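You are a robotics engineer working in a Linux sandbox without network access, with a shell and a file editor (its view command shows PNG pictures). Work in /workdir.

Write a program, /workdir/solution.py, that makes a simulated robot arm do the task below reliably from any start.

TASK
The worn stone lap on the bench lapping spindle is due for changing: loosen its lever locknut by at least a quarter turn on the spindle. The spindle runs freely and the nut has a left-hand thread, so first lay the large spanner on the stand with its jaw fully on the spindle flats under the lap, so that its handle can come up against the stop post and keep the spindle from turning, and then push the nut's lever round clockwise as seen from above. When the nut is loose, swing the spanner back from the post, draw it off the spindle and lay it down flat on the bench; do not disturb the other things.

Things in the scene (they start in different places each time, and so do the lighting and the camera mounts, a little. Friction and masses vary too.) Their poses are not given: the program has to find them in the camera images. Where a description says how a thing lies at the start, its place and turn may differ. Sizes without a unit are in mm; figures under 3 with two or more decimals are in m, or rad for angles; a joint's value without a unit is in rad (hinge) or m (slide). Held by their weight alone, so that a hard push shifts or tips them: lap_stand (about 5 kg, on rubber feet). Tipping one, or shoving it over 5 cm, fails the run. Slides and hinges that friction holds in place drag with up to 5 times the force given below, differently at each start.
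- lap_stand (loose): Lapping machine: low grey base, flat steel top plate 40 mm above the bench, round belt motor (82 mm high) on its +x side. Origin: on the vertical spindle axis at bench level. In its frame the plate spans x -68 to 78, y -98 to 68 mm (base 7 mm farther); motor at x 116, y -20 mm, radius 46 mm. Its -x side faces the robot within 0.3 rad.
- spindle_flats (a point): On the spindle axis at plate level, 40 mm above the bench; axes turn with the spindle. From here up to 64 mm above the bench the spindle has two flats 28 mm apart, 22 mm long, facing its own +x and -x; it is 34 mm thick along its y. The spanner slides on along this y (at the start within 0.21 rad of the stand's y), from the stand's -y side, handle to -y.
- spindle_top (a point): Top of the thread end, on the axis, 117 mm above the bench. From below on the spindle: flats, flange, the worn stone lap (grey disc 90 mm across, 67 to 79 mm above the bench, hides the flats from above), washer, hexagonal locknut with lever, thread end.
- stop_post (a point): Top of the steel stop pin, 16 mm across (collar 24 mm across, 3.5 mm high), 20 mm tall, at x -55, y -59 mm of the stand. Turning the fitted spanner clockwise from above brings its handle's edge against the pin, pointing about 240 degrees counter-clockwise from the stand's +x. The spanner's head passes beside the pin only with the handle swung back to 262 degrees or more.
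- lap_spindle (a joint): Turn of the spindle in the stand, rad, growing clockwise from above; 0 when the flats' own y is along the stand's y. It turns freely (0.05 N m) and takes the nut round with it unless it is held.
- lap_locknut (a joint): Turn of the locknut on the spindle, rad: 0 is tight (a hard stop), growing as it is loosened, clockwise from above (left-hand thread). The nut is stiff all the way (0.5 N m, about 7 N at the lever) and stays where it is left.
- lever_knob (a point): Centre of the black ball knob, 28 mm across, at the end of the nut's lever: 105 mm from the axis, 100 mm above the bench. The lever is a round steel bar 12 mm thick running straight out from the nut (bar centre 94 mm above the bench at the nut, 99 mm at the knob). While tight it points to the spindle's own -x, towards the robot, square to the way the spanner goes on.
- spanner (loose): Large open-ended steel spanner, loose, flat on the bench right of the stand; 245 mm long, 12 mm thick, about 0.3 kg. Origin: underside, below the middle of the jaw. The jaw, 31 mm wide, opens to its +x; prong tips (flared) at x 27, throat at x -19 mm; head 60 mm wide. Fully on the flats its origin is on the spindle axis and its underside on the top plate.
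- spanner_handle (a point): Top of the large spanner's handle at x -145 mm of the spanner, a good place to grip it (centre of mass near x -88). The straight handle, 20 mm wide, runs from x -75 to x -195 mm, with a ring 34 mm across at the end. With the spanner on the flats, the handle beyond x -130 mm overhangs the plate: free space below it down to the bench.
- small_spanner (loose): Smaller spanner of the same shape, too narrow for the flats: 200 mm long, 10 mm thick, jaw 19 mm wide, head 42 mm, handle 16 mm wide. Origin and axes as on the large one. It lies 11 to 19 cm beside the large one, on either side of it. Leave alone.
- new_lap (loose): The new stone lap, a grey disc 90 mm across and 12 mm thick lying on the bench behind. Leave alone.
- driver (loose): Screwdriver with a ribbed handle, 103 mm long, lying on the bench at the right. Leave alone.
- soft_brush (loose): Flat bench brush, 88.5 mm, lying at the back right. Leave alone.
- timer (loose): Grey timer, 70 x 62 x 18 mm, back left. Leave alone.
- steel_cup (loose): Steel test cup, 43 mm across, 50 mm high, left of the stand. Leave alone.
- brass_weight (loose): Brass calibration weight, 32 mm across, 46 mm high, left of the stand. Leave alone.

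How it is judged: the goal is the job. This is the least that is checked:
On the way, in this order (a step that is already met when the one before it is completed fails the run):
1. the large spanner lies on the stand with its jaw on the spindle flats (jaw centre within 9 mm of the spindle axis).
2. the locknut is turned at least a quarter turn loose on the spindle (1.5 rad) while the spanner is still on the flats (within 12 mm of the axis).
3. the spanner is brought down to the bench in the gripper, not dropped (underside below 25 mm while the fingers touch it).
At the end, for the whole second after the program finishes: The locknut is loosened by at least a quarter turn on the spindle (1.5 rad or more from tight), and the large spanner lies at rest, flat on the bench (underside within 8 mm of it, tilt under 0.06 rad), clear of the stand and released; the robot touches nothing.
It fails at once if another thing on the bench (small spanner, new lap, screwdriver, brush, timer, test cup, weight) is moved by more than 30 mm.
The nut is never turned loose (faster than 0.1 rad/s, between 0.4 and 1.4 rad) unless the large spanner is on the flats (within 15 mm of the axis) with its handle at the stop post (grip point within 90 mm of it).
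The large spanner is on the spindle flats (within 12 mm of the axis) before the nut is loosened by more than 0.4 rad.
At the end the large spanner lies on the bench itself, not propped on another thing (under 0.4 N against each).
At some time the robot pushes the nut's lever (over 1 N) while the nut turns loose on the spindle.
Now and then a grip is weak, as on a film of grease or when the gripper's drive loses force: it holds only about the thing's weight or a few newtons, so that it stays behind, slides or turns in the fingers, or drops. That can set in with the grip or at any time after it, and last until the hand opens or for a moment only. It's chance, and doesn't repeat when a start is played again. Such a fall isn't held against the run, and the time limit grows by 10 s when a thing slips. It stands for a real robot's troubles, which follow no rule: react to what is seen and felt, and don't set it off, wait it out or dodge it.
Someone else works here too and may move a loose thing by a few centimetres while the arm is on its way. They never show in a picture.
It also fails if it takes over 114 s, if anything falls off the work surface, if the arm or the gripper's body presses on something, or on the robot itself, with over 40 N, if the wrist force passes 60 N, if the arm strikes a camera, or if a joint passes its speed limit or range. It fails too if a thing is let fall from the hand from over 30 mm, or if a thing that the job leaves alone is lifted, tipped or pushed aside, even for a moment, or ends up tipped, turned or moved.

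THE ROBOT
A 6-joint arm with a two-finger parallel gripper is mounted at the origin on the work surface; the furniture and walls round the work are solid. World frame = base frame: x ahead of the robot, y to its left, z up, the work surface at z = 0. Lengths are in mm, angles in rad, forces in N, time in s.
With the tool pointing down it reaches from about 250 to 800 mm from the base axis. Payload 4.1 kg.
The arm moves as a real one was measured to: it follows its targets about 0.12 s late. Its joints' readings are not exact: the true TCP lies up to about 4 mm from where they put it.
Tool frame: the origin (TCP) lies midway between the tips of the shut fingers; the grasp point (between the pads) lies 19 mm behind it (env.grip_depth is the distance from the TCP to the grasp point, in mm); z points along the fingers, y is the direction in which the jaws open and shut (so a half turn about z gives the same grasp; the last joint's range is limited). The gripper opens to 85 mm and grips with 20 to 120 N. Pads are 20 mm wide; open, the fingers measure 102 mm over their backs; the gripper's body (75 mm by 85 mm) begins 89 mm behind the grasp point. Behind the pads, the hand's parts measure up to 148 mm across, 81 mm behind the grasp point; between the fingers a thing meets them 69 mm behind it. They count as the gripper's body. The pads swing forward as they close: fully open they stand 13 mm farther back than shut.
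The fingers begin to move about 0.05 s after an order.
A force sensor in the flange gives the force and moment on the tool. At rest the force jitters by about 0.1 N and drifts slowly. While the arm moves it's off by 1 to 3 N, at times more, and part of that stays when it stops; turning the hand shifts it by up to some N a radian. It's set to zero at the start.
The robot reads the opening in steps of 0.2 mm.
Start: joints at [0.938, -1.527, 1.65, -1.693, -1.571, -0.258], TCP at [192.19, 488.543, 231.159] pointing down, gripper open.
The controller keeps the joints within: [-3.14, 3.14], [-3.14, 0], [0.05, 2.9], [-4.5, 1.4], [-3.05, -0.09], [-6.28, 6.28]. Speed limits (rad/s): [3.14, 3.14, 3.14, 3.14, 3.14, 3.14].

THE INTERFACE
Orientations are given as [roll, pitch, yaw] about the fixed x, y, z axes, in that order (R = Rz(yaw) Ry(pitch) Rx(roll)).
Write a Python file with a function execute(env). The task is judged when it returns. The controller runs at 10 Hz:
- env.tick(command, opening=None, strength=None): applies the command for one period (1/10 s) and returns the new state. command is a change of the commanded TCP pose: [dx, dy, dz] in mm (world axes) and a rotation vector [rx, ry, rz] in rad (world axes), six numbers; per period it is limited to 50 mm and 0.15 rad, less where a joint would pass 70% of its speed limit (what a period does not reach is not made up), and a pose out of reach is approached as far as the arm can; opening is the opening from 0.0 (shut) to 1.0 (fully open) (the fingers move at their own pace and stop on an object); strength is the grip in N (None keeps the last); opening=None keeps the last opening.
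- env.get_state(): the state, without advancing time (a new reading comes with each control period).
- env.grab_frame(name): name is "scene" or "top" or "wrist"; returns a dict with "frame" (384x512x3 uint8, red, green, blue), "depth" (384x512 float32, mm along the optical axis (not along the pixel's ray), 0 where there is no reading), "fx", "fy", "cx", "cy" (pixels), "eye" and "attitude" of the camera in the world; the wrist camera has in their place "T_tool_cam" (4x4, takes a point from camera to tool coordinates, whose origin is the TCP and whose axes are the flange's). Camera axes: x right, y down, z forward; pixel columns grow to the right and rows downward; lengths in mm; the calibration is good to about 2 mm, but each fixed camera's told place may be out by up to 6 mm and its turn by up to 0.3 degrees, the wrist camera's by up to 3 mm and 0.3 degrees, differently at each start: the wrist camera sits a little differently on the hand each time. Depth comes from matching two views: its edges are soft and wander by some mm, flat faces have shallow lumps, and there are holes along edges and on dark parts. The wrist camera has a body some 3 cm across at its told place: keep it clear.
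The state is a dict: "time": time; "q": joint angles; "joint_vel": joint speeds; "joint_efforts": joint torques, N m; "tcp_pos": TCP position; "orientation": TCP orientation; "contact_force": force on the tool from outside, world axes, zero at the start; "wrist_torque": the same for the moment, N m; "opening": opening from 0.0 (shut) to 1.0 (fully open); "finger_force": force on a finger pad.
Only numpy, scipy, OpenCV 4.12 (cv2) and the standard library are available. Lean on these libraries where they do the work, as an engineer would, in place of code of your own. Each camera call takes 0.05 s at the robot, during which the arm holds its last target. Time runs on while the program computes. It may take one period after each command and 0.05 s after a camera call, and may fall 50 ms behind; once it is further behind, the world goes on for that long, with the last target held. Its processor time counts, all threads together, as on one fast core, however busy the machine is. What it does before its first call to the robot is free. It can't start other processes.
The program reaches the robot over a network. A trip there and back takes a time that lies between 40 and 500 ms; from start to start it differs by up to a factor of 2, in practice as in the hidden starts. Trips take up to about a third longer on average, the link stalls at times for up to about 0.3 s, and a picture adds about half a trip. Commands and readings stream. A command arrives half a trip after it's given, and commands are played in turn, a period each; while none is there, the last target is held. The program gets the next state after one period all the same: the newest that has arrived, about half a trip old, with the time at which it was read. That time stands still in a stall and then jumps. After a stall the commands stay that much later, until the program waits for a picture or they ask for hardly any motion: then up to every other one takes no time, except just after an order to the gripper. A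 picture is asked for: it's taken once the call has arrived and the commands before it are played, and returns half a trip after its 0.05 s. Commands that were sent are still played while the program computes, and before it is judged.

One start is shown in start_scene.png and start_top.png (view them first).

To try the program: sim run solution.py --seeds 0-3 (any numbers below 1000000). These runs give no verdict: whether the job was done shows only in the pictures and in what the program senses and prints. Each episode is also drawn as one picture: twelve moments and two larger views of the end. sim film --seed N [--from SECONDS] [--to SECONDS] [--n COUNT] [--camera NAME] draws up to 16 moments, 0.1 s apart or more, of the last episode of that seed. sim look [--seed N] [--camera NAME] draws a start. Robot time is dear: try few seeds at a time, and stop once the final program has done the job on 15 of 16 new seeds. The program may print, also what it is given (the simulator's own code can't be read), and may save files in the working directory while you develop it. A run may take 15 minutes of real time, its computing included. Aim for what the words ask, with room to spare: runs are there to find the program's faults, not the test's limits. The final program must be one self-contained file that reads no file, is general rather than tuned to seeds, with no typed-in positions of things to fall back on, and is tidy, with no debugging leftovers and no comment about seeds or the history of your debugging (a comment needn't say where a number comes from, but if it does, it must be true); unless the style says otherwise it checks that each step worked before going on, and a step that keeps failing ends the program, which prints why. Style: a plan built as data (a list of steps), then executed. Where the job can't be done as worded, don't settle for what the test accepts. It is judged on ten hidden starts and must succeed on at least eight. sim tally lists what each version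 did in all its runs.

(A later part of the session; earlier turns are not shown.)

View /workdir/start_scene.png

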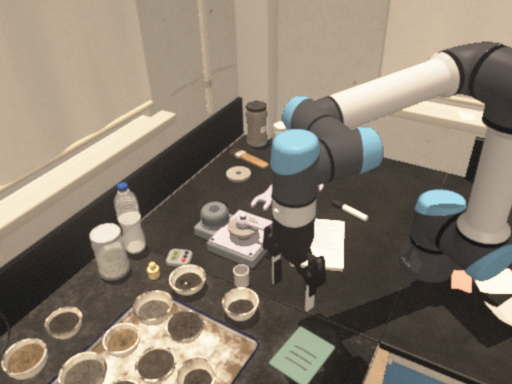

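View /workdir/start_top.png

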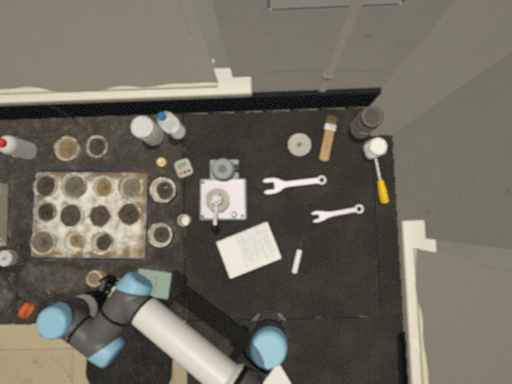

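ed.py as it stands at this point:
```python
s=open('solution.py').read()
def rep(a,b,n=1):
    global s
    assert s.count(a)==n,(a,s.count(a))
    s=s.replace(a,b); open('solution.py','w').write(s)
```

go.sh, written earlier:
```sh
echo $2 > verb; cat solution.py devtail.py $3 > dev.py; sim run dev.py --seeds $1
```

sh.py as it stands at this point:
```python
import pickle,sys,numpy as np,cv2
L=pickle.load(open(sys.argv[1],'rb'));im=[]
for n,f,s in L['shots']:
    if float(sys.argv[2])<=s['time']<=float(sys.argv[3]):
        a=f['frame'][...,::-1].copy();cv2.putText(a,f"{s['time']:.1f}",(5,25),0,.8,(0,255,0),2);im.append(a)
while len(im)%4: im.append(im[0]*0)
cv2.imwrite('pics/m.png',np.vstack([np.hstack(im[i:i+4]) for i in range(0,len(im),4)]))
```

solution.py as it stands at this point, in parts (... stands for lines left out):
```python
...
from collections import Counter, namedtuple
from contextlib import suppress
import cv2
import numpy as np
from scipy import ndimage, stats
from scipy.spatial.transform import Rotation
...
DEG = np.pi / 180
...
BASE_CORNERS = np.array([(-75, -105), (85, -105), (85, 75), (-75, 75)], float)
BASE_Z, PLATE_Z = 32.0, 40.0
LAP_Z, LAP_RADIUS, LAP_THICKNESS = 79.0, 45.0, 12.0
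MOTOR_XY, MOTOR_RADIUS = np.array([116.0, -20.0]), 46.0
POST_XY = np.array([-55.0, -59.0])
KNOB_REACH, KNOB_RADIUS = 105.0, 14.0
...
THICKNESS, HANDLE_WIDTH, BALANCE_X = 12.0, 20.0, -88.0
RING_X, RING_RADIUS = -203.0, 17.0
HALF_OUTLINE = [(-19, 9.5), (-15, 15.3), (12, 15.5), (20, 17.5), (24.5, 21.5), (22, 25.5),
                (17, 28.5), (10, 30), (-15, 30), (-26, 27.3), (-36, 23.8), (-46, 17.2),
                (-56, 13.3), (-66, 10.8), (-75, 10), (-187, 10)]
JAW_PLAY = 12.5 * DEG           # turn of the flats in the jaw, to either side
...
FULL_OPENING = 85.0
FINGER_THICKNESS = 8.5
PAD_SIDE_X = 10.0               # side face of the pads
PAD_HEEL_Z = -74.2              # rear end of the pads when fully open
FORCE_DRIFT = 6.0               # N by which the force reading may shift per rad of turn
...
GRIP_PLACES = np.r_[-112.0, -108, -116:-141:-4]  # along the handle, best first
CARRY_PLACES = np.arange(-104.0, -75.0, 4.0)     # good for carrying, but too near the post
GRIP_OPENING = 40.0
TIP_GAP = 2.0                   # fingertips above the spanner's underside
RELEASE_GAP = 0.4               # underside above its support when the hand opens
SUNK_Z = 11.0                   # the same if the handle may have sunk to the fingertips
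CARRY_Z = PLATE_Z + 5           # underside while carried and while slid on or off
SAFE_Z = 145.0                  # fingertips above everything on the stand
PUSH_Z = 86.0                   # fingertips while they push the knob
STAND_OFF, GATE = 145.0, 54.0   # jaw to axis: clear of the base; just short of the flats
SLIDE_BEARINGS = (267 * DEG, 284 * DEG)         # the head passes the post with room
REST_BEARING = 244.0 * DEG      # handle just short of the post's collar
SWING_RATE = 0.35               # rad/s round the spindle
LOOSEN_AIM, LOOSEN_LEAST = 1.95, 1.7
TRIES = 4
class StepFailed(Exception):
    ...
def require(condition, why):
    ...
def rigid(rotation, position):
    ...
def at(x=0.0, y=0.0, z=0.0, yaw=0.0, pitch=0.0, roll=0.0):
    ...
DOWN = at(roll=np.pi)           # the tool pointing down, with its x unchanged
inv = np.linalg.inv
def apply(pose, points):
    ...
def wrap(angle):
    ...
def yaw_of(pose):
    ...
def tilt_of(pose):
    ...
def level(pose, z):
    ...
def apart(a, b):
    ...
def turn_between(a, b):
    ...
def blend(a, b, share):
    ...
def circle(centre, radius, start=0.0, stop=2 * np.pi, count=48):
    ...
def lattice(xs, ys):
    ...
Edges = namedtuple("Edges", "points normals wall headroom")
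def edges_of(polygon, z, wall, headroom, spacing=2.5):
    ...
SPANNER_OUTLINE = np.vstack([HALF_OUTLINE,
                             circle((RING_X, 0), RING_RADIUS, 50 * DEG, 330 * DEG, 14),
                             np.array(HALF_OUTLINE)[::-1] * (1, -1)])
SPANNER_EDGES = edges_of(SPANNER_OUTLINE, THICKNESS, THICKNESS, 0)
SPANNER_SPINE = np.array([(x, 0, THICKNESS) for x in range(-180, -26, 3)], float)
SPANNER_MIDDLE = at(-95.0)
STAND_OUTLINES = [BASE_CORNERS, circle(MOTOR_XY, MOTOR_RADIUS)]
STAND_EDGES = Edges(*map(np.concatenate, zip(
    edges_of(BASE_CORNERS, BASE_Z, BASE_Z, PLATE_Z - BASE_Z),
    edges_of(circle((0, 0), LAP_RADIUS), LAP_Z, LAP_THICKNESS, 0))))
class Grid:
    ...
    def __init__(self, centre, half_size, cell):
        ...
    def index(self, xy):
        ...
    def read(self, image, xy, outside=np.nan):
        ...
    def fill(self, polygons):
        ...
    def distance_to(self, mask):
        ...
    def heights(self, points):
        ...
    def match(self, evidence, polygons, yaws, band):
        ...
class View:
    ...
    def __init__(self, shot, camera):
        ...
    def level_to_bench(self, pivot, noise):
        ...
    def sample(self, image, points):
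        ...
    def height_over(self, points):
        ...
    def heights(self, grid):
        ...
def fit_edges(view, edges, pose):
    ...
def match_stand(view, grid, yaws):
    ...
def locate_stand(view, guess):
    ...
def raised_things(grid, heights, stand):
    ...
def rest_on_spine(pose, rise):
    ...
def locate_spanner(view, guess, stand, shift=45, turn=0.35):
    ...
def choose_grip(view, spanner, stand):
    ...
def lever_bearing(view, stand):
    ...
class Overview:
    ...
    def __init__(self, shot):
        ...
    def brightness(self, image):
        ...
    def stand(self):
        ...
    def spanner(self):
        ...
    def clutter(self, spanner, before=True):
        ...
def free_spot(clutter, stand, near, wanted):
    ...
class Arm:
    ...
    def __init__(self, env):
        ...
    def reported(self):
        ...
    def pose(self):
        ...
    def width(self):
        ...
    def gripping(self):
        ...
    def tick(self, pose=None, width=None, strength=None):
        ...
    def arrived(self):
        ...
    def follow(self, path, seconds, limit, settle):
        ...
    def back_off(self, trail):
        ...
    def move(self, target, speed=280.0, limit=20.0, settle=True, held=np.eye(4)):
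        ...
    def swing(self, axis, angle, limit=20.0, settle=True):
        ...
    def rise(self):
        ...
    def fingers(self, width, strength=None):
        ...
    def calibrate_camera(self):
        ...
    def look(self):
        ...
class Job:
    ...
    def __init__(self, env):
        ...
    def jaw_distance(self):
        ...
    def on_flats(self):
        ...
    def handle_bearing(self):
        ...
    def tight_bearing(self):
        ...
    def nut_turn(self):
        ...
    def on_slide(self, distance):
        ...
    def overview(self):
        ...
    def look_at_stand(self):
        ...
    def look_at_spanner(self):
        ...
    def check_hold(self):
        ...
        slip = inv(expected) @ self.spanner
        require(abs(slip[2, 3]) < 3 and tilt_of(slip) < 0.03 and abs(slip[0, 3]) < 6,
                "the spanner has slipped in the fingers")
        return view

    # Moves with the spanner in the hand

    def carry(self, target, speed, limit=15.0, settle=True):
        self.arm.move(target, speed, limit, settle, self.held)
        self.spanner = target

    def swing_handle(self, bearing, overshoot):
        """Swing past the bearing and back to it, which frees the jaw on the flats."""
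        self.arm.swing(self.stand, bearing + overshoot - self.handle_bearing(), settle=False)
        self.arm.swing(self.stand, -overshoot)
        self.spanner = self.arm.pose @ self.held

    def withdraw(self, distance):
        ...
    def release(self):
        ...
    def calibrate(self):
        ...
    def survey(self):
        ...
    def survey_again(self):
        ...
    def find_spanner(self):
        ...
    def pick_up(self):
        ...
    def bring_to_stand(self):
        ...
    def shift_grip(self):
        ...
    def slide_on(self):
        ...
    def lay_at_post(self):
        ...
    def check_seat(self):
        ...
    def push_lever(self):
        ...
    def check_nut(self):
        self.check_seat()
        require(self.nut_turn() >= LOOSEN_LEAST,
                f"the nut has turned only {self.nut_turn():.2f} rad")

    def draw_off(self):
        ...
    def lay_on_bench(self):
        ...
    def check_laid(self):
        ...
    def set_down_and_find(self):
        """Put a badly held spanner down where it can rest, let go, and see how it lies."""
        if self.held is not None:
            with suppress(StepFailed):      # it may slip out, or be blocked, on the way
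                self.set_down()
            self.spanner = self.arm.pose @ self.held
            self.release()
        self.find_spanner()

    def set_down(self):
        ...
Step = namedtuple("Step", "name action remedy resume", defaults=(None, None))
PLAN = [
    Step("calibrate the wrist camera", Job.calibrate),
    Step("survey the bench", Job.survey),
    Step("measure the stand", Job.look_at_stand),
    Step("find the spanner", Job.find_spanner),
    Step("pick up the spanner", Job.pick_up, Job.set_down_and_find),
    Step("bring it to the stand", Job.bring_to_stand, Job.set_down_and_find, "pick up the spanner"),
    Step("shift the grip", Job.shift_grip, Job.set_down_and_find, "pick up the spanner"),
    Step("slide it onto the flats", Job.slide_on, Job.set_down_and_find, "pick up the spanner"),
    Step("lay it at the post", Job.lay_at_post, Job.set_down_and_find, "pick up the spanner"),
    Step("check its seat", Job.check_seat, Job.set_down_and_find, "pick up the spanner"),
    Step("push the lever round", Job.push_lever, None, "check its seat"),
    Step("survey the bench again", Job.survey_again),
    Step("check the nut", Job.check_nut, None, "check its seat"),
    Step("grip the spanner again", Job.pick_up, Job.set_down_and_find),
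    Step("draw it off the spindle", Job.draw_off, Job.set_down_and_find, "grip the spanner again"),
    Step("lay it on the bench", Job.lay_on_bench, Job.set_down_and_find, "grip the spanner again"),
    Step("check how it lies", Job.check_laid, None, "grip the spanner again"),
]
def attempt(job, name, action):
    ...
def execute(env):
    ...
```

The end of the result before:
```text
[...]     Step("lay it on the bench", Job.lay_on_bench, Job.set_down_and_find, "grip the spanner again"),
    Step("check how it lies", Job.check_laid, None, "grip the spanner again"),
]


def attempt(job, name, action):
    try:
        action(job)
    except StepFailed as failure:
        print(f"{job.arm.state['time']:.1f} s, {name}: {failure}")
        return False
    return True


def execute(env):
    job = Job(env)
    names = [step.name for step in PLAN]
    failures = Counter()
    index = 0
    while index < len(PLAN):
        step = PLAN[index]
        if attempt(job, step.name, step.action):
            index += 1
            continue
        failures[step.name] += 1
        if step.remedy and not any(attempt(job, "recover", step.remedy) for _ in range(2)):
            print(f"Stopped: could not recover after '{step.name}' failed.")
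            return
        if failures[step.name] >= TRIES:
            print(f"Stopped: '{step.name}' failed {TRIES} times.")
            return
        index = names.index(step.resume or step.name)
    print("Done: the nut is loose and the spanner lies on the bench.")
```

```bash
cd /workdir; python3 - <<'E'
from ed import rep
rep('''            self.spanner = self.arm.pose @ self.held
            self.release()''','''            self.spanner = self.arm.reported() @ self.held
            self.release()''')
rep('''        require(self.nut_turn() >= LOOSEN_LEAST,
                f"the nut has turned only {self.nut_turn():.2f} rad")
''','''        turn = self.nut_turn()
        require(turn >= LOOSEN_LEAST, f"the nut has turned only {turn:.2f} rad")
        print(f"The nut has turned {turn:.2f} rad; "
              f"the jaw is {self.jaw_distance():.1f} mm from the spindle axis.")
''')
rep('''    def carry(self, target, speed, limit=15.0, settle=True):
''','''    def carry(self, target, speed, limit=15.0, settle=True):
        """Take the spanner straight to a pose."""
''')
E
cat inj.py > inj3.py; cat >> inj3.py <<'E'
_las=Job.look_at_spanner; _c=[0]
def las(j):
    _c[0]+=1
    if _c[0]==2: print('   INJECT lost'); raise StepFailed('x')
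    _las(j)
Job.look_at_spanner=las
E
echo '[("bring",160,250),("lay it on",150,400)]' > inj.txt; sh go.sh 103 0 inj3.py | cut -c1-170
```

```text
seed 103: ran (117.06 s, 4.33 s of it while the program computed)
  peaks (forces smoothed over 0.04 s; joint_speed as a share of its limit): {'wrist_N': 14.07, 'joint_speed': 0.46}; upsets: ['spanner was moved 18 mm at 5.3 s']
  printed:
       INJECT drop 15.3583 244.0514992977493
    15.7 s, bring it to the stand: the grip has gone weak
     15.7 bring it to the  FAIL F4 st(479.0,201.2,0.0 y11.1 p0.0) sp(573.6,-254.5,44.2 y80.5 p-0.1) jaw 465.4 hb 249.5 lev 172.3 nut -0.44 g-100.0 bz 2.3
       INJECT lost
    30.4 s, pick up the spanner: the grip has gone weak
     30.4 pick up the span FAIL F4 st(479.0,201.2,0.0 y11.1 p0.0) sp(512.4,-27.6,-0.2 y92.4 p-0.1) jaw 231.2 hb 261.3 lev 172.3 nut -0.24 g-112.0 bz 1.8
     56.1 check its seat   ok F3 st(478.9,201.1,0.0 y11.2 p0.0) sp(478.4,199.8,41.0 y75.5 p0.4) jaw 1.4 hb 244.3 lev 164.7 nut -0.40 g-112.0 bz 1.6
     68.3 push the lever r ok F17 st(478.9,201.1,0.0 y11.2 p0.0) sp(478.4,199.8,41.0 y75.5 p0.4) jaw 1.4 hb 244.3 lev 164.7 nut 1.91 g-112.0 bz 1.9
    The nut has turned 1.88 rad; the jaw is 1.7 mm from the spindle axis.
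     72.1 check the nut    ok F5 st(478.8,201.1,0.0 y11.2 p0.0) sp(478.4,199.5,41.0 y73.9 p0.3) jaw 1.7 hb 242.7 lev 38.7 nut 1.88 g-112.0 bz 1.5
       INJECT drop 87.0333 153.96645355949178
    87.3 s, lay it on the bench: the spanner has left the fingers
     87.3 lay it on the be FAIL F2 st(479.8,201.8,0.0 y11.3 p0.0) sp(508.7,58.5,44.5 y101.1 p-0.1) jaw 146.1 hb 269.7 lev 38.7 nut 2.35 g-112.0 bz 1.9
    98.6 s, grip the spanner again: the spanner has slipped in the fingers
     98.6 grip the spanner FAIL F5 st(479.8,201.8,0.0 y11.3 p0.0) sp(509.6,45.2,0.2 y101.0 p0.1) jaw 159.3 hb 269.7 lev 38.7 nut 2.35 g-112.0 bz 1.9
    115.2 check how it lie ok F2 st(479.8,201.8,0.0 y11.3 p0.0) sp(517.1,28.4,0.2 y100.9 p0.1) jaw 177.4 hb 269.5 lev 38.7 nut 2.35 g-112.0 bz 1.8
    Done: the nut is loose and the spanner lies on the bench.
    data/r425896.pkl minfit stand [75, np.float64(0.79)] span [54, np.float64(0.85)]
seed 103 drawn, picture: /workdir/pics/film_16_103.png
1 run
```

```bash
cd /workdir; md5sum solution.py; sim run solution.py --seeds 2000-2005
```

```text
8126381a991d2897a315c20553952c55  solution.py
seed 2000: ran (82.57 s, 2.4 s of it while the program computed)
  peaks (forces smoothed over 0.04 s; joint_speed as a share of its limit): {'wrist_N': 10.53, 'joint_speed': 0.49}; upsets: ['spanner was moved 18 mm at 3.6 s']
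  printed:
    The nut has turned 1.89 rad; the jaw is 1.6 mm from the spindle axis.
    57.0 s, grip the spanner again: the grip has gone weak
    Done: the nut is loose and the spanner lies on the bench.
seed 2001: ran (70.81 s, 2.09 s of it while the program computed)
  peaks (forces smoothed over 0.04 s; joint_speed as a share of its limit): {'wrist_N': 14.38, 'joint_speed': 0.51}
  printed:
    The nut has turned 1.86 rad; the jaw is 1.5 mm from the spindle axis.
    Done: the nut is loose and the spanner lies on the bench.
seed 2002: ran (75.43 s, 2.14 s of it while the program computed)
  peaks (forces smoothed over 0.04 s; joint_speed as a share of its limit): {'wrist_N': 12.82, 'joint_speed': 0.54}
  printed:
    The nut has turned 1.88 rad; the jaw is 1.4 mm from the spindle axis.
    Done: the nut is loose and the spanner lies on the bench.
seed 2003: ran (82.93 s, 2.41 s of it while the program computed)
  peaks (forces smoothed over 0.04 s; joint_speed as a share of its limit): {'wrist_N': 8.98, 'joint_speed': 0.48}
  printed:
    14.9 s, pick up the spanner: the spanner has slipped in the fingers
    The nut has turned 1.90 rad; the jaw is 0.5 mm from the spindle axis.
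    Done: the nut is loose and the spanner lies on the bench.
seed 2004: ran (72.02 s, 1.99 s of it while the program computed)
  peaks (forces smoothed over 0.04 s; joint_speed as a share of its limit): {'wrist_N': 9.78, 'joint_speed': 0.53}; upsets: ['spanner was moved 35 mm at 5.2 s']
  printed:
    The nut has turned 1.91 rad; the jaw is 0.5 mm from the spindle axis.
    Done: the nut is loose and the spanner lies on the bench.
seed 2005: ran (70.01 s, 2.17 s of it while the program computed)
  peaks (forces smoothed over 0.04 s; joint_speed as a share of its limit): {'wrist_N': 14.04, 'joint_speed': 0.5}; upsets: ['spanner was moved 27 mm at 5.0 s']
  printed:
    The nut has turned 1.90 rad; the jaw is 0.3 mm from the spindle axis.
    Done: the nut is loose and the spanner lies on the bench.
seed 2000 drawn, picture: /workdir/pics/film_22_2000.png
seed 2001 drawn, picture: /workdir/pics/film_22_2001.png
seed 2002 drawn, picture: /workdir/pics/film_22_2002.png
seed 2003 drawn, picture: /workdir/pics/film_22_2003.png
seed 2004 drawn, picture: /workdir/pics/film_22_2004.png
seed 2005 drawn, picture: /workdir/pics/film_22_2005.png
6 run
```

```bash
cd /workdir; sim run solution.py --seeds 2006-2015; sim tally | tail -8; md5sum solution.py; python3 -c "
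import cv2,glob,numpy as np
c=[]
for s in range(2000,2016):
    i=cv2.imread(sorted(glob.glob(f'pics/film_*_{s}.png'))[-1])[675:]
    c.append(cv2.putText(np.hstack([cv2.resize(i[:,90:540],(230,230)),cv2.resize(i[110:340,780:1070],(270,230))]),str(s),(3,20),0,.6,(0,255,0),2))
cv2.imwrite('pics/m.png',np.vstack([np.hstack(c[i:i+4]) for i in range(0,16,4)]))"
```

View /workdir/pics/m.png

```text
seed 2006: ran (78.1 s, 2.35 s of it while the program computed)
  peaks (forces smoothed over 0.04 s; joint_speed as a share of its limit): {'wrist_N': 11.7, 'joint_speed': 0.57}; upsets: ['spanner was moved 24 mm at 4.9 s']
  printed:
    The nut has turned 1.89 rad; the jaw is 1.3 mm from the spindle axis.
    53.6 s, grip the spanner again: the grip has gone weak
    Done: the nut is loose and the spanner lies on the bench.
seed 2007: ran (69.27 s, 2.08 s of it while the program computed)
  peaks (forces smoothed over 0.04 s; joint_speed as a share of its limit): {'wrist_N': 13.77, 'joint_speed': 0.58}; upsets: ['spanner was moved 34 mm at 4.8 s']
  printed:
    The nut has turned 1.88 rad; the jaw is 1.2 mm from the spindle axis.
    Done: the nut is loose and the spanner lies on the bench.
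seed 2008: ran (74.42 s, 2.1 s of it while the program computed)
  peaks (forces smoothed over 0.04 s; joint_speed as a share of its limit): {'wrist_N': 12.78, 'joint_speed': 0.53}
  printed:
    The nut has turned 1.87 rad; the jaw is 1.5 mm from the spindle axis.
    Done: the nut is loose and the spanner lies on the bench.
seed 2009: ran (78.71 s, 2.42 s of it while the program computed)
  peaks (forces smoothed over 0.04 s; joint_speed as a share of its limit): {'wrist_N': 11.62, 'joint_speed': 0.56}; upsets: ['spanner was moved 31 mm at 4.9 s']
  printed:
    15.7 s, pick up the spanner: the spanner has slipped in the fingers
    The nut has turned 1.89 rad; the jaw is 1.0 mm from the spindle axis.
    Done: the nut is loose and the spanner lies on the bench.
seed 2010: ran (80.53 s, 2.49 s of it while the program computed)
  peaks (forces smoothed over 0.04 s; joint_speed as a share of its limit): {'wrist_N': 12.78, 'joint_speed': 0.52}
  printed:
    The nut has turned 1.90 rad; the jaw is 0.8 mm from the spindle axis.
    Done: the nut is loose and the spanner lies on the bench.
seed 2011: ran (100.56 s, 2.86 s of it while the program computed)
  peaks (forces smoothed over 0.04 s; joint_speed as a share of its limit): {'wrist_N': 14.21, 'joint_speed': 0.47}; upsets: ['spanner was moved 30 mm at 6.2 s']
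  printed:
    17.7 s, pick up the spanner: the spanner has slipped in the fingers
    The nut has turned 1.88 rad; the jaw is 0.7 mm from the spindle axis.
    Done: the nut is loose and the spanner lies on the bench.
seed 2012: ran (69.02 s, 2.04 s of it while the program computed)
  peaks (forces smoothed over 0.04 s; joint_speed as a share of its limit): {'wrist_N': 13.85, 'joint_speed': 0.48}
  printed:
    The nut has turned 1.89 rad; the jaw is 0.3 mm from the spindle axis.
    Done: the nut is loose and the spanner lies on the bench.
seed 2013: ran (96.77 s, 2.85 s of it while the program computed)
  peaks (forces smoothed over 0.04 s; joint_speed as a share of its limit): {'wrist_N': 10.24, 'joint_speed': 0.48}; upsets: ['spanner was moved 24 mm at 4.0 s']
  printed:
    28.1 s, shift the grip: the grip has gone weak
    The nut has turned 1.89 rad; the jaw is 0.9 mm from the spindle axis.
    Done: the nut is loose and the spanner lies on the bench.
seed 2014: ran (73.18 s, 2.05 s of it while the program computed)
  peaks (forces smoothed over 0.04 s; joint_speed as a share of its limit): {'wrist_N': 12.83, 'joint_speed': 0.54}; upsets: ['spanner was moved 28 mm at 5.3 s']
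  printed:
    The nut has turned 1.88 rad; the jaw is 0.4 mm from the spindle axis.
    Done: the nut is loose and the spanner lies on the bench.
seed 2015: ran (82.94 s, 2.47 s of it while the program computed)
  peaks (forces smoothed over 0.04 s; joint_speed as a share of its limit): {'wrist_N': 13.91, 'joint_speed': 0.5}; upsets: ['spanner was moved 31 mm at 5.3 s']
  printed:
    16.3 s, pick up the spanner: the spanner has slipped in the fingers
    The nut has turned 1.88 rad; the jaw is 0.4 mm from the spindle axis.
    Done: the nut is loose and the spanner lies on the bench.
seed 2006 drawn, picture: /workdir/pics/film_32_2006.png
seed 2007 drawn, picture: /workdir/pics/film_32_2007.png
seed 2008 drawn, picture: /workdir/pics/film_32_2008.png
seed 2009 drawn, picture: /workdir/pics/film_32_2009.png
seed 2010 drawn, picture: /workdir/pics/film_32_2010.png
seed 2011 drawn, picture: /workdir/pics/film_32_2011.png
seed 2012 drawn, picture: /workdir/pics/film_32_2012.png
seed 2013 drawn, picture: /workdir/pics/film_32_2013.png
seed 2014 drawn, picture: /workdir/pics/film_32_2014.png
seed 2015 drawn, picture: /workdir/pics/film_32_2015.png
10 run
version 6, dev.py: 1 runs, on seeds 1; peak wrist force 12 N, highest fall 0 mm, largest shift of a thing to be left alone 0 mm
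version 7, dev.py: 1 runs, on seeds 5; peak wrist force 19 N, highest fall 1 mm, largest shift of a thing to be left alone 0 mm
version 8, dev.py: 1 runs, on seeds 2; peak wrist force 13 N, highest fall 0 mm, largest shift of a thing to be left alone 0 mm
version 9, dev.py: 3 runs, on seeds 119,121,123; peak wrist force 13 N, highest fall 0 mm, largest shift of a thing to be left alone 0 mm
version 10, dev.py: 2 runs, on seeds 106,113; peak wrist force 14 N, highest fall 5 mm, largest shift of a thing to be left alone 0 mm
version 11, dev.py: 1 runs, on seeds 110; peak wrist force 13 N, highest fall 0 mm, largest shift of a thing to be left alone 0 mm
version 12, dev.py: 1 runs, on seeds 103; peak wrist force 14 N, highest fall 32 mm, largest shift of a thing to be left alone 0 mm
version 13, solution.py as it stands: 16 runs, on seeds 2000-2015; peak wrist force 14 N, highest fall 1 mm, largest shift of a thing to be left alone 0 mm
8126381a991d2897a315c20553952c55  solution.py
```

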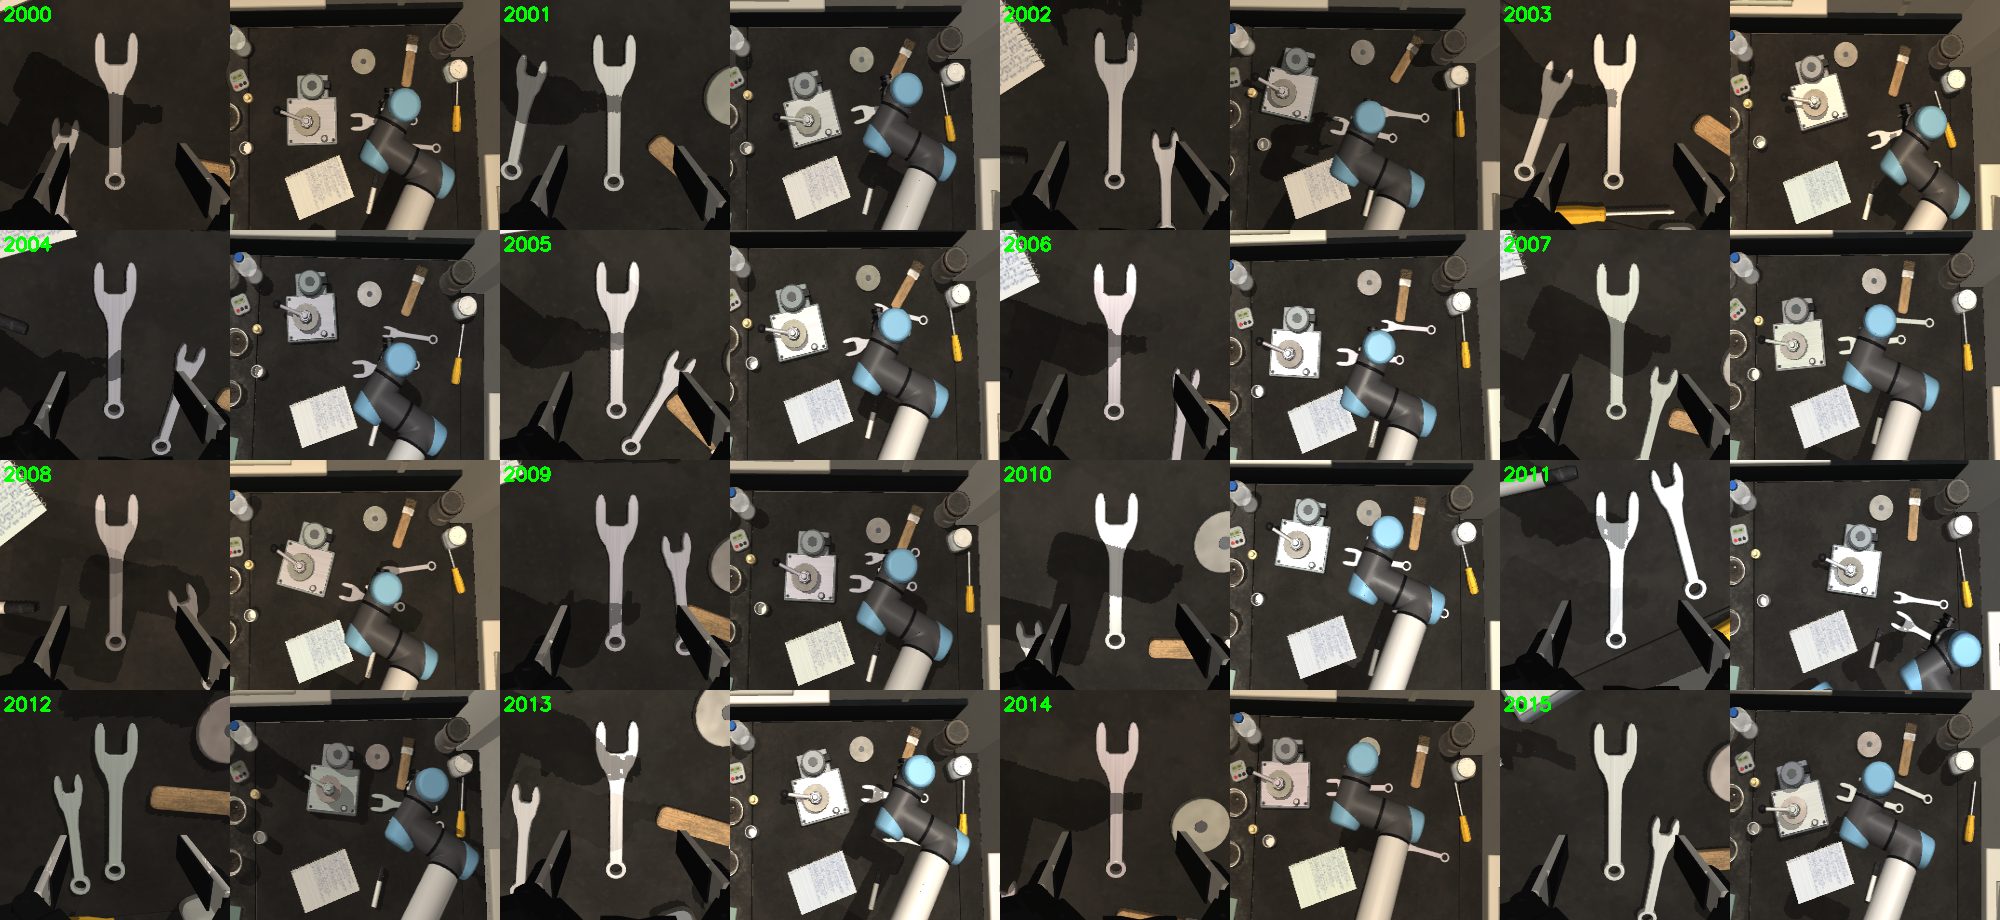

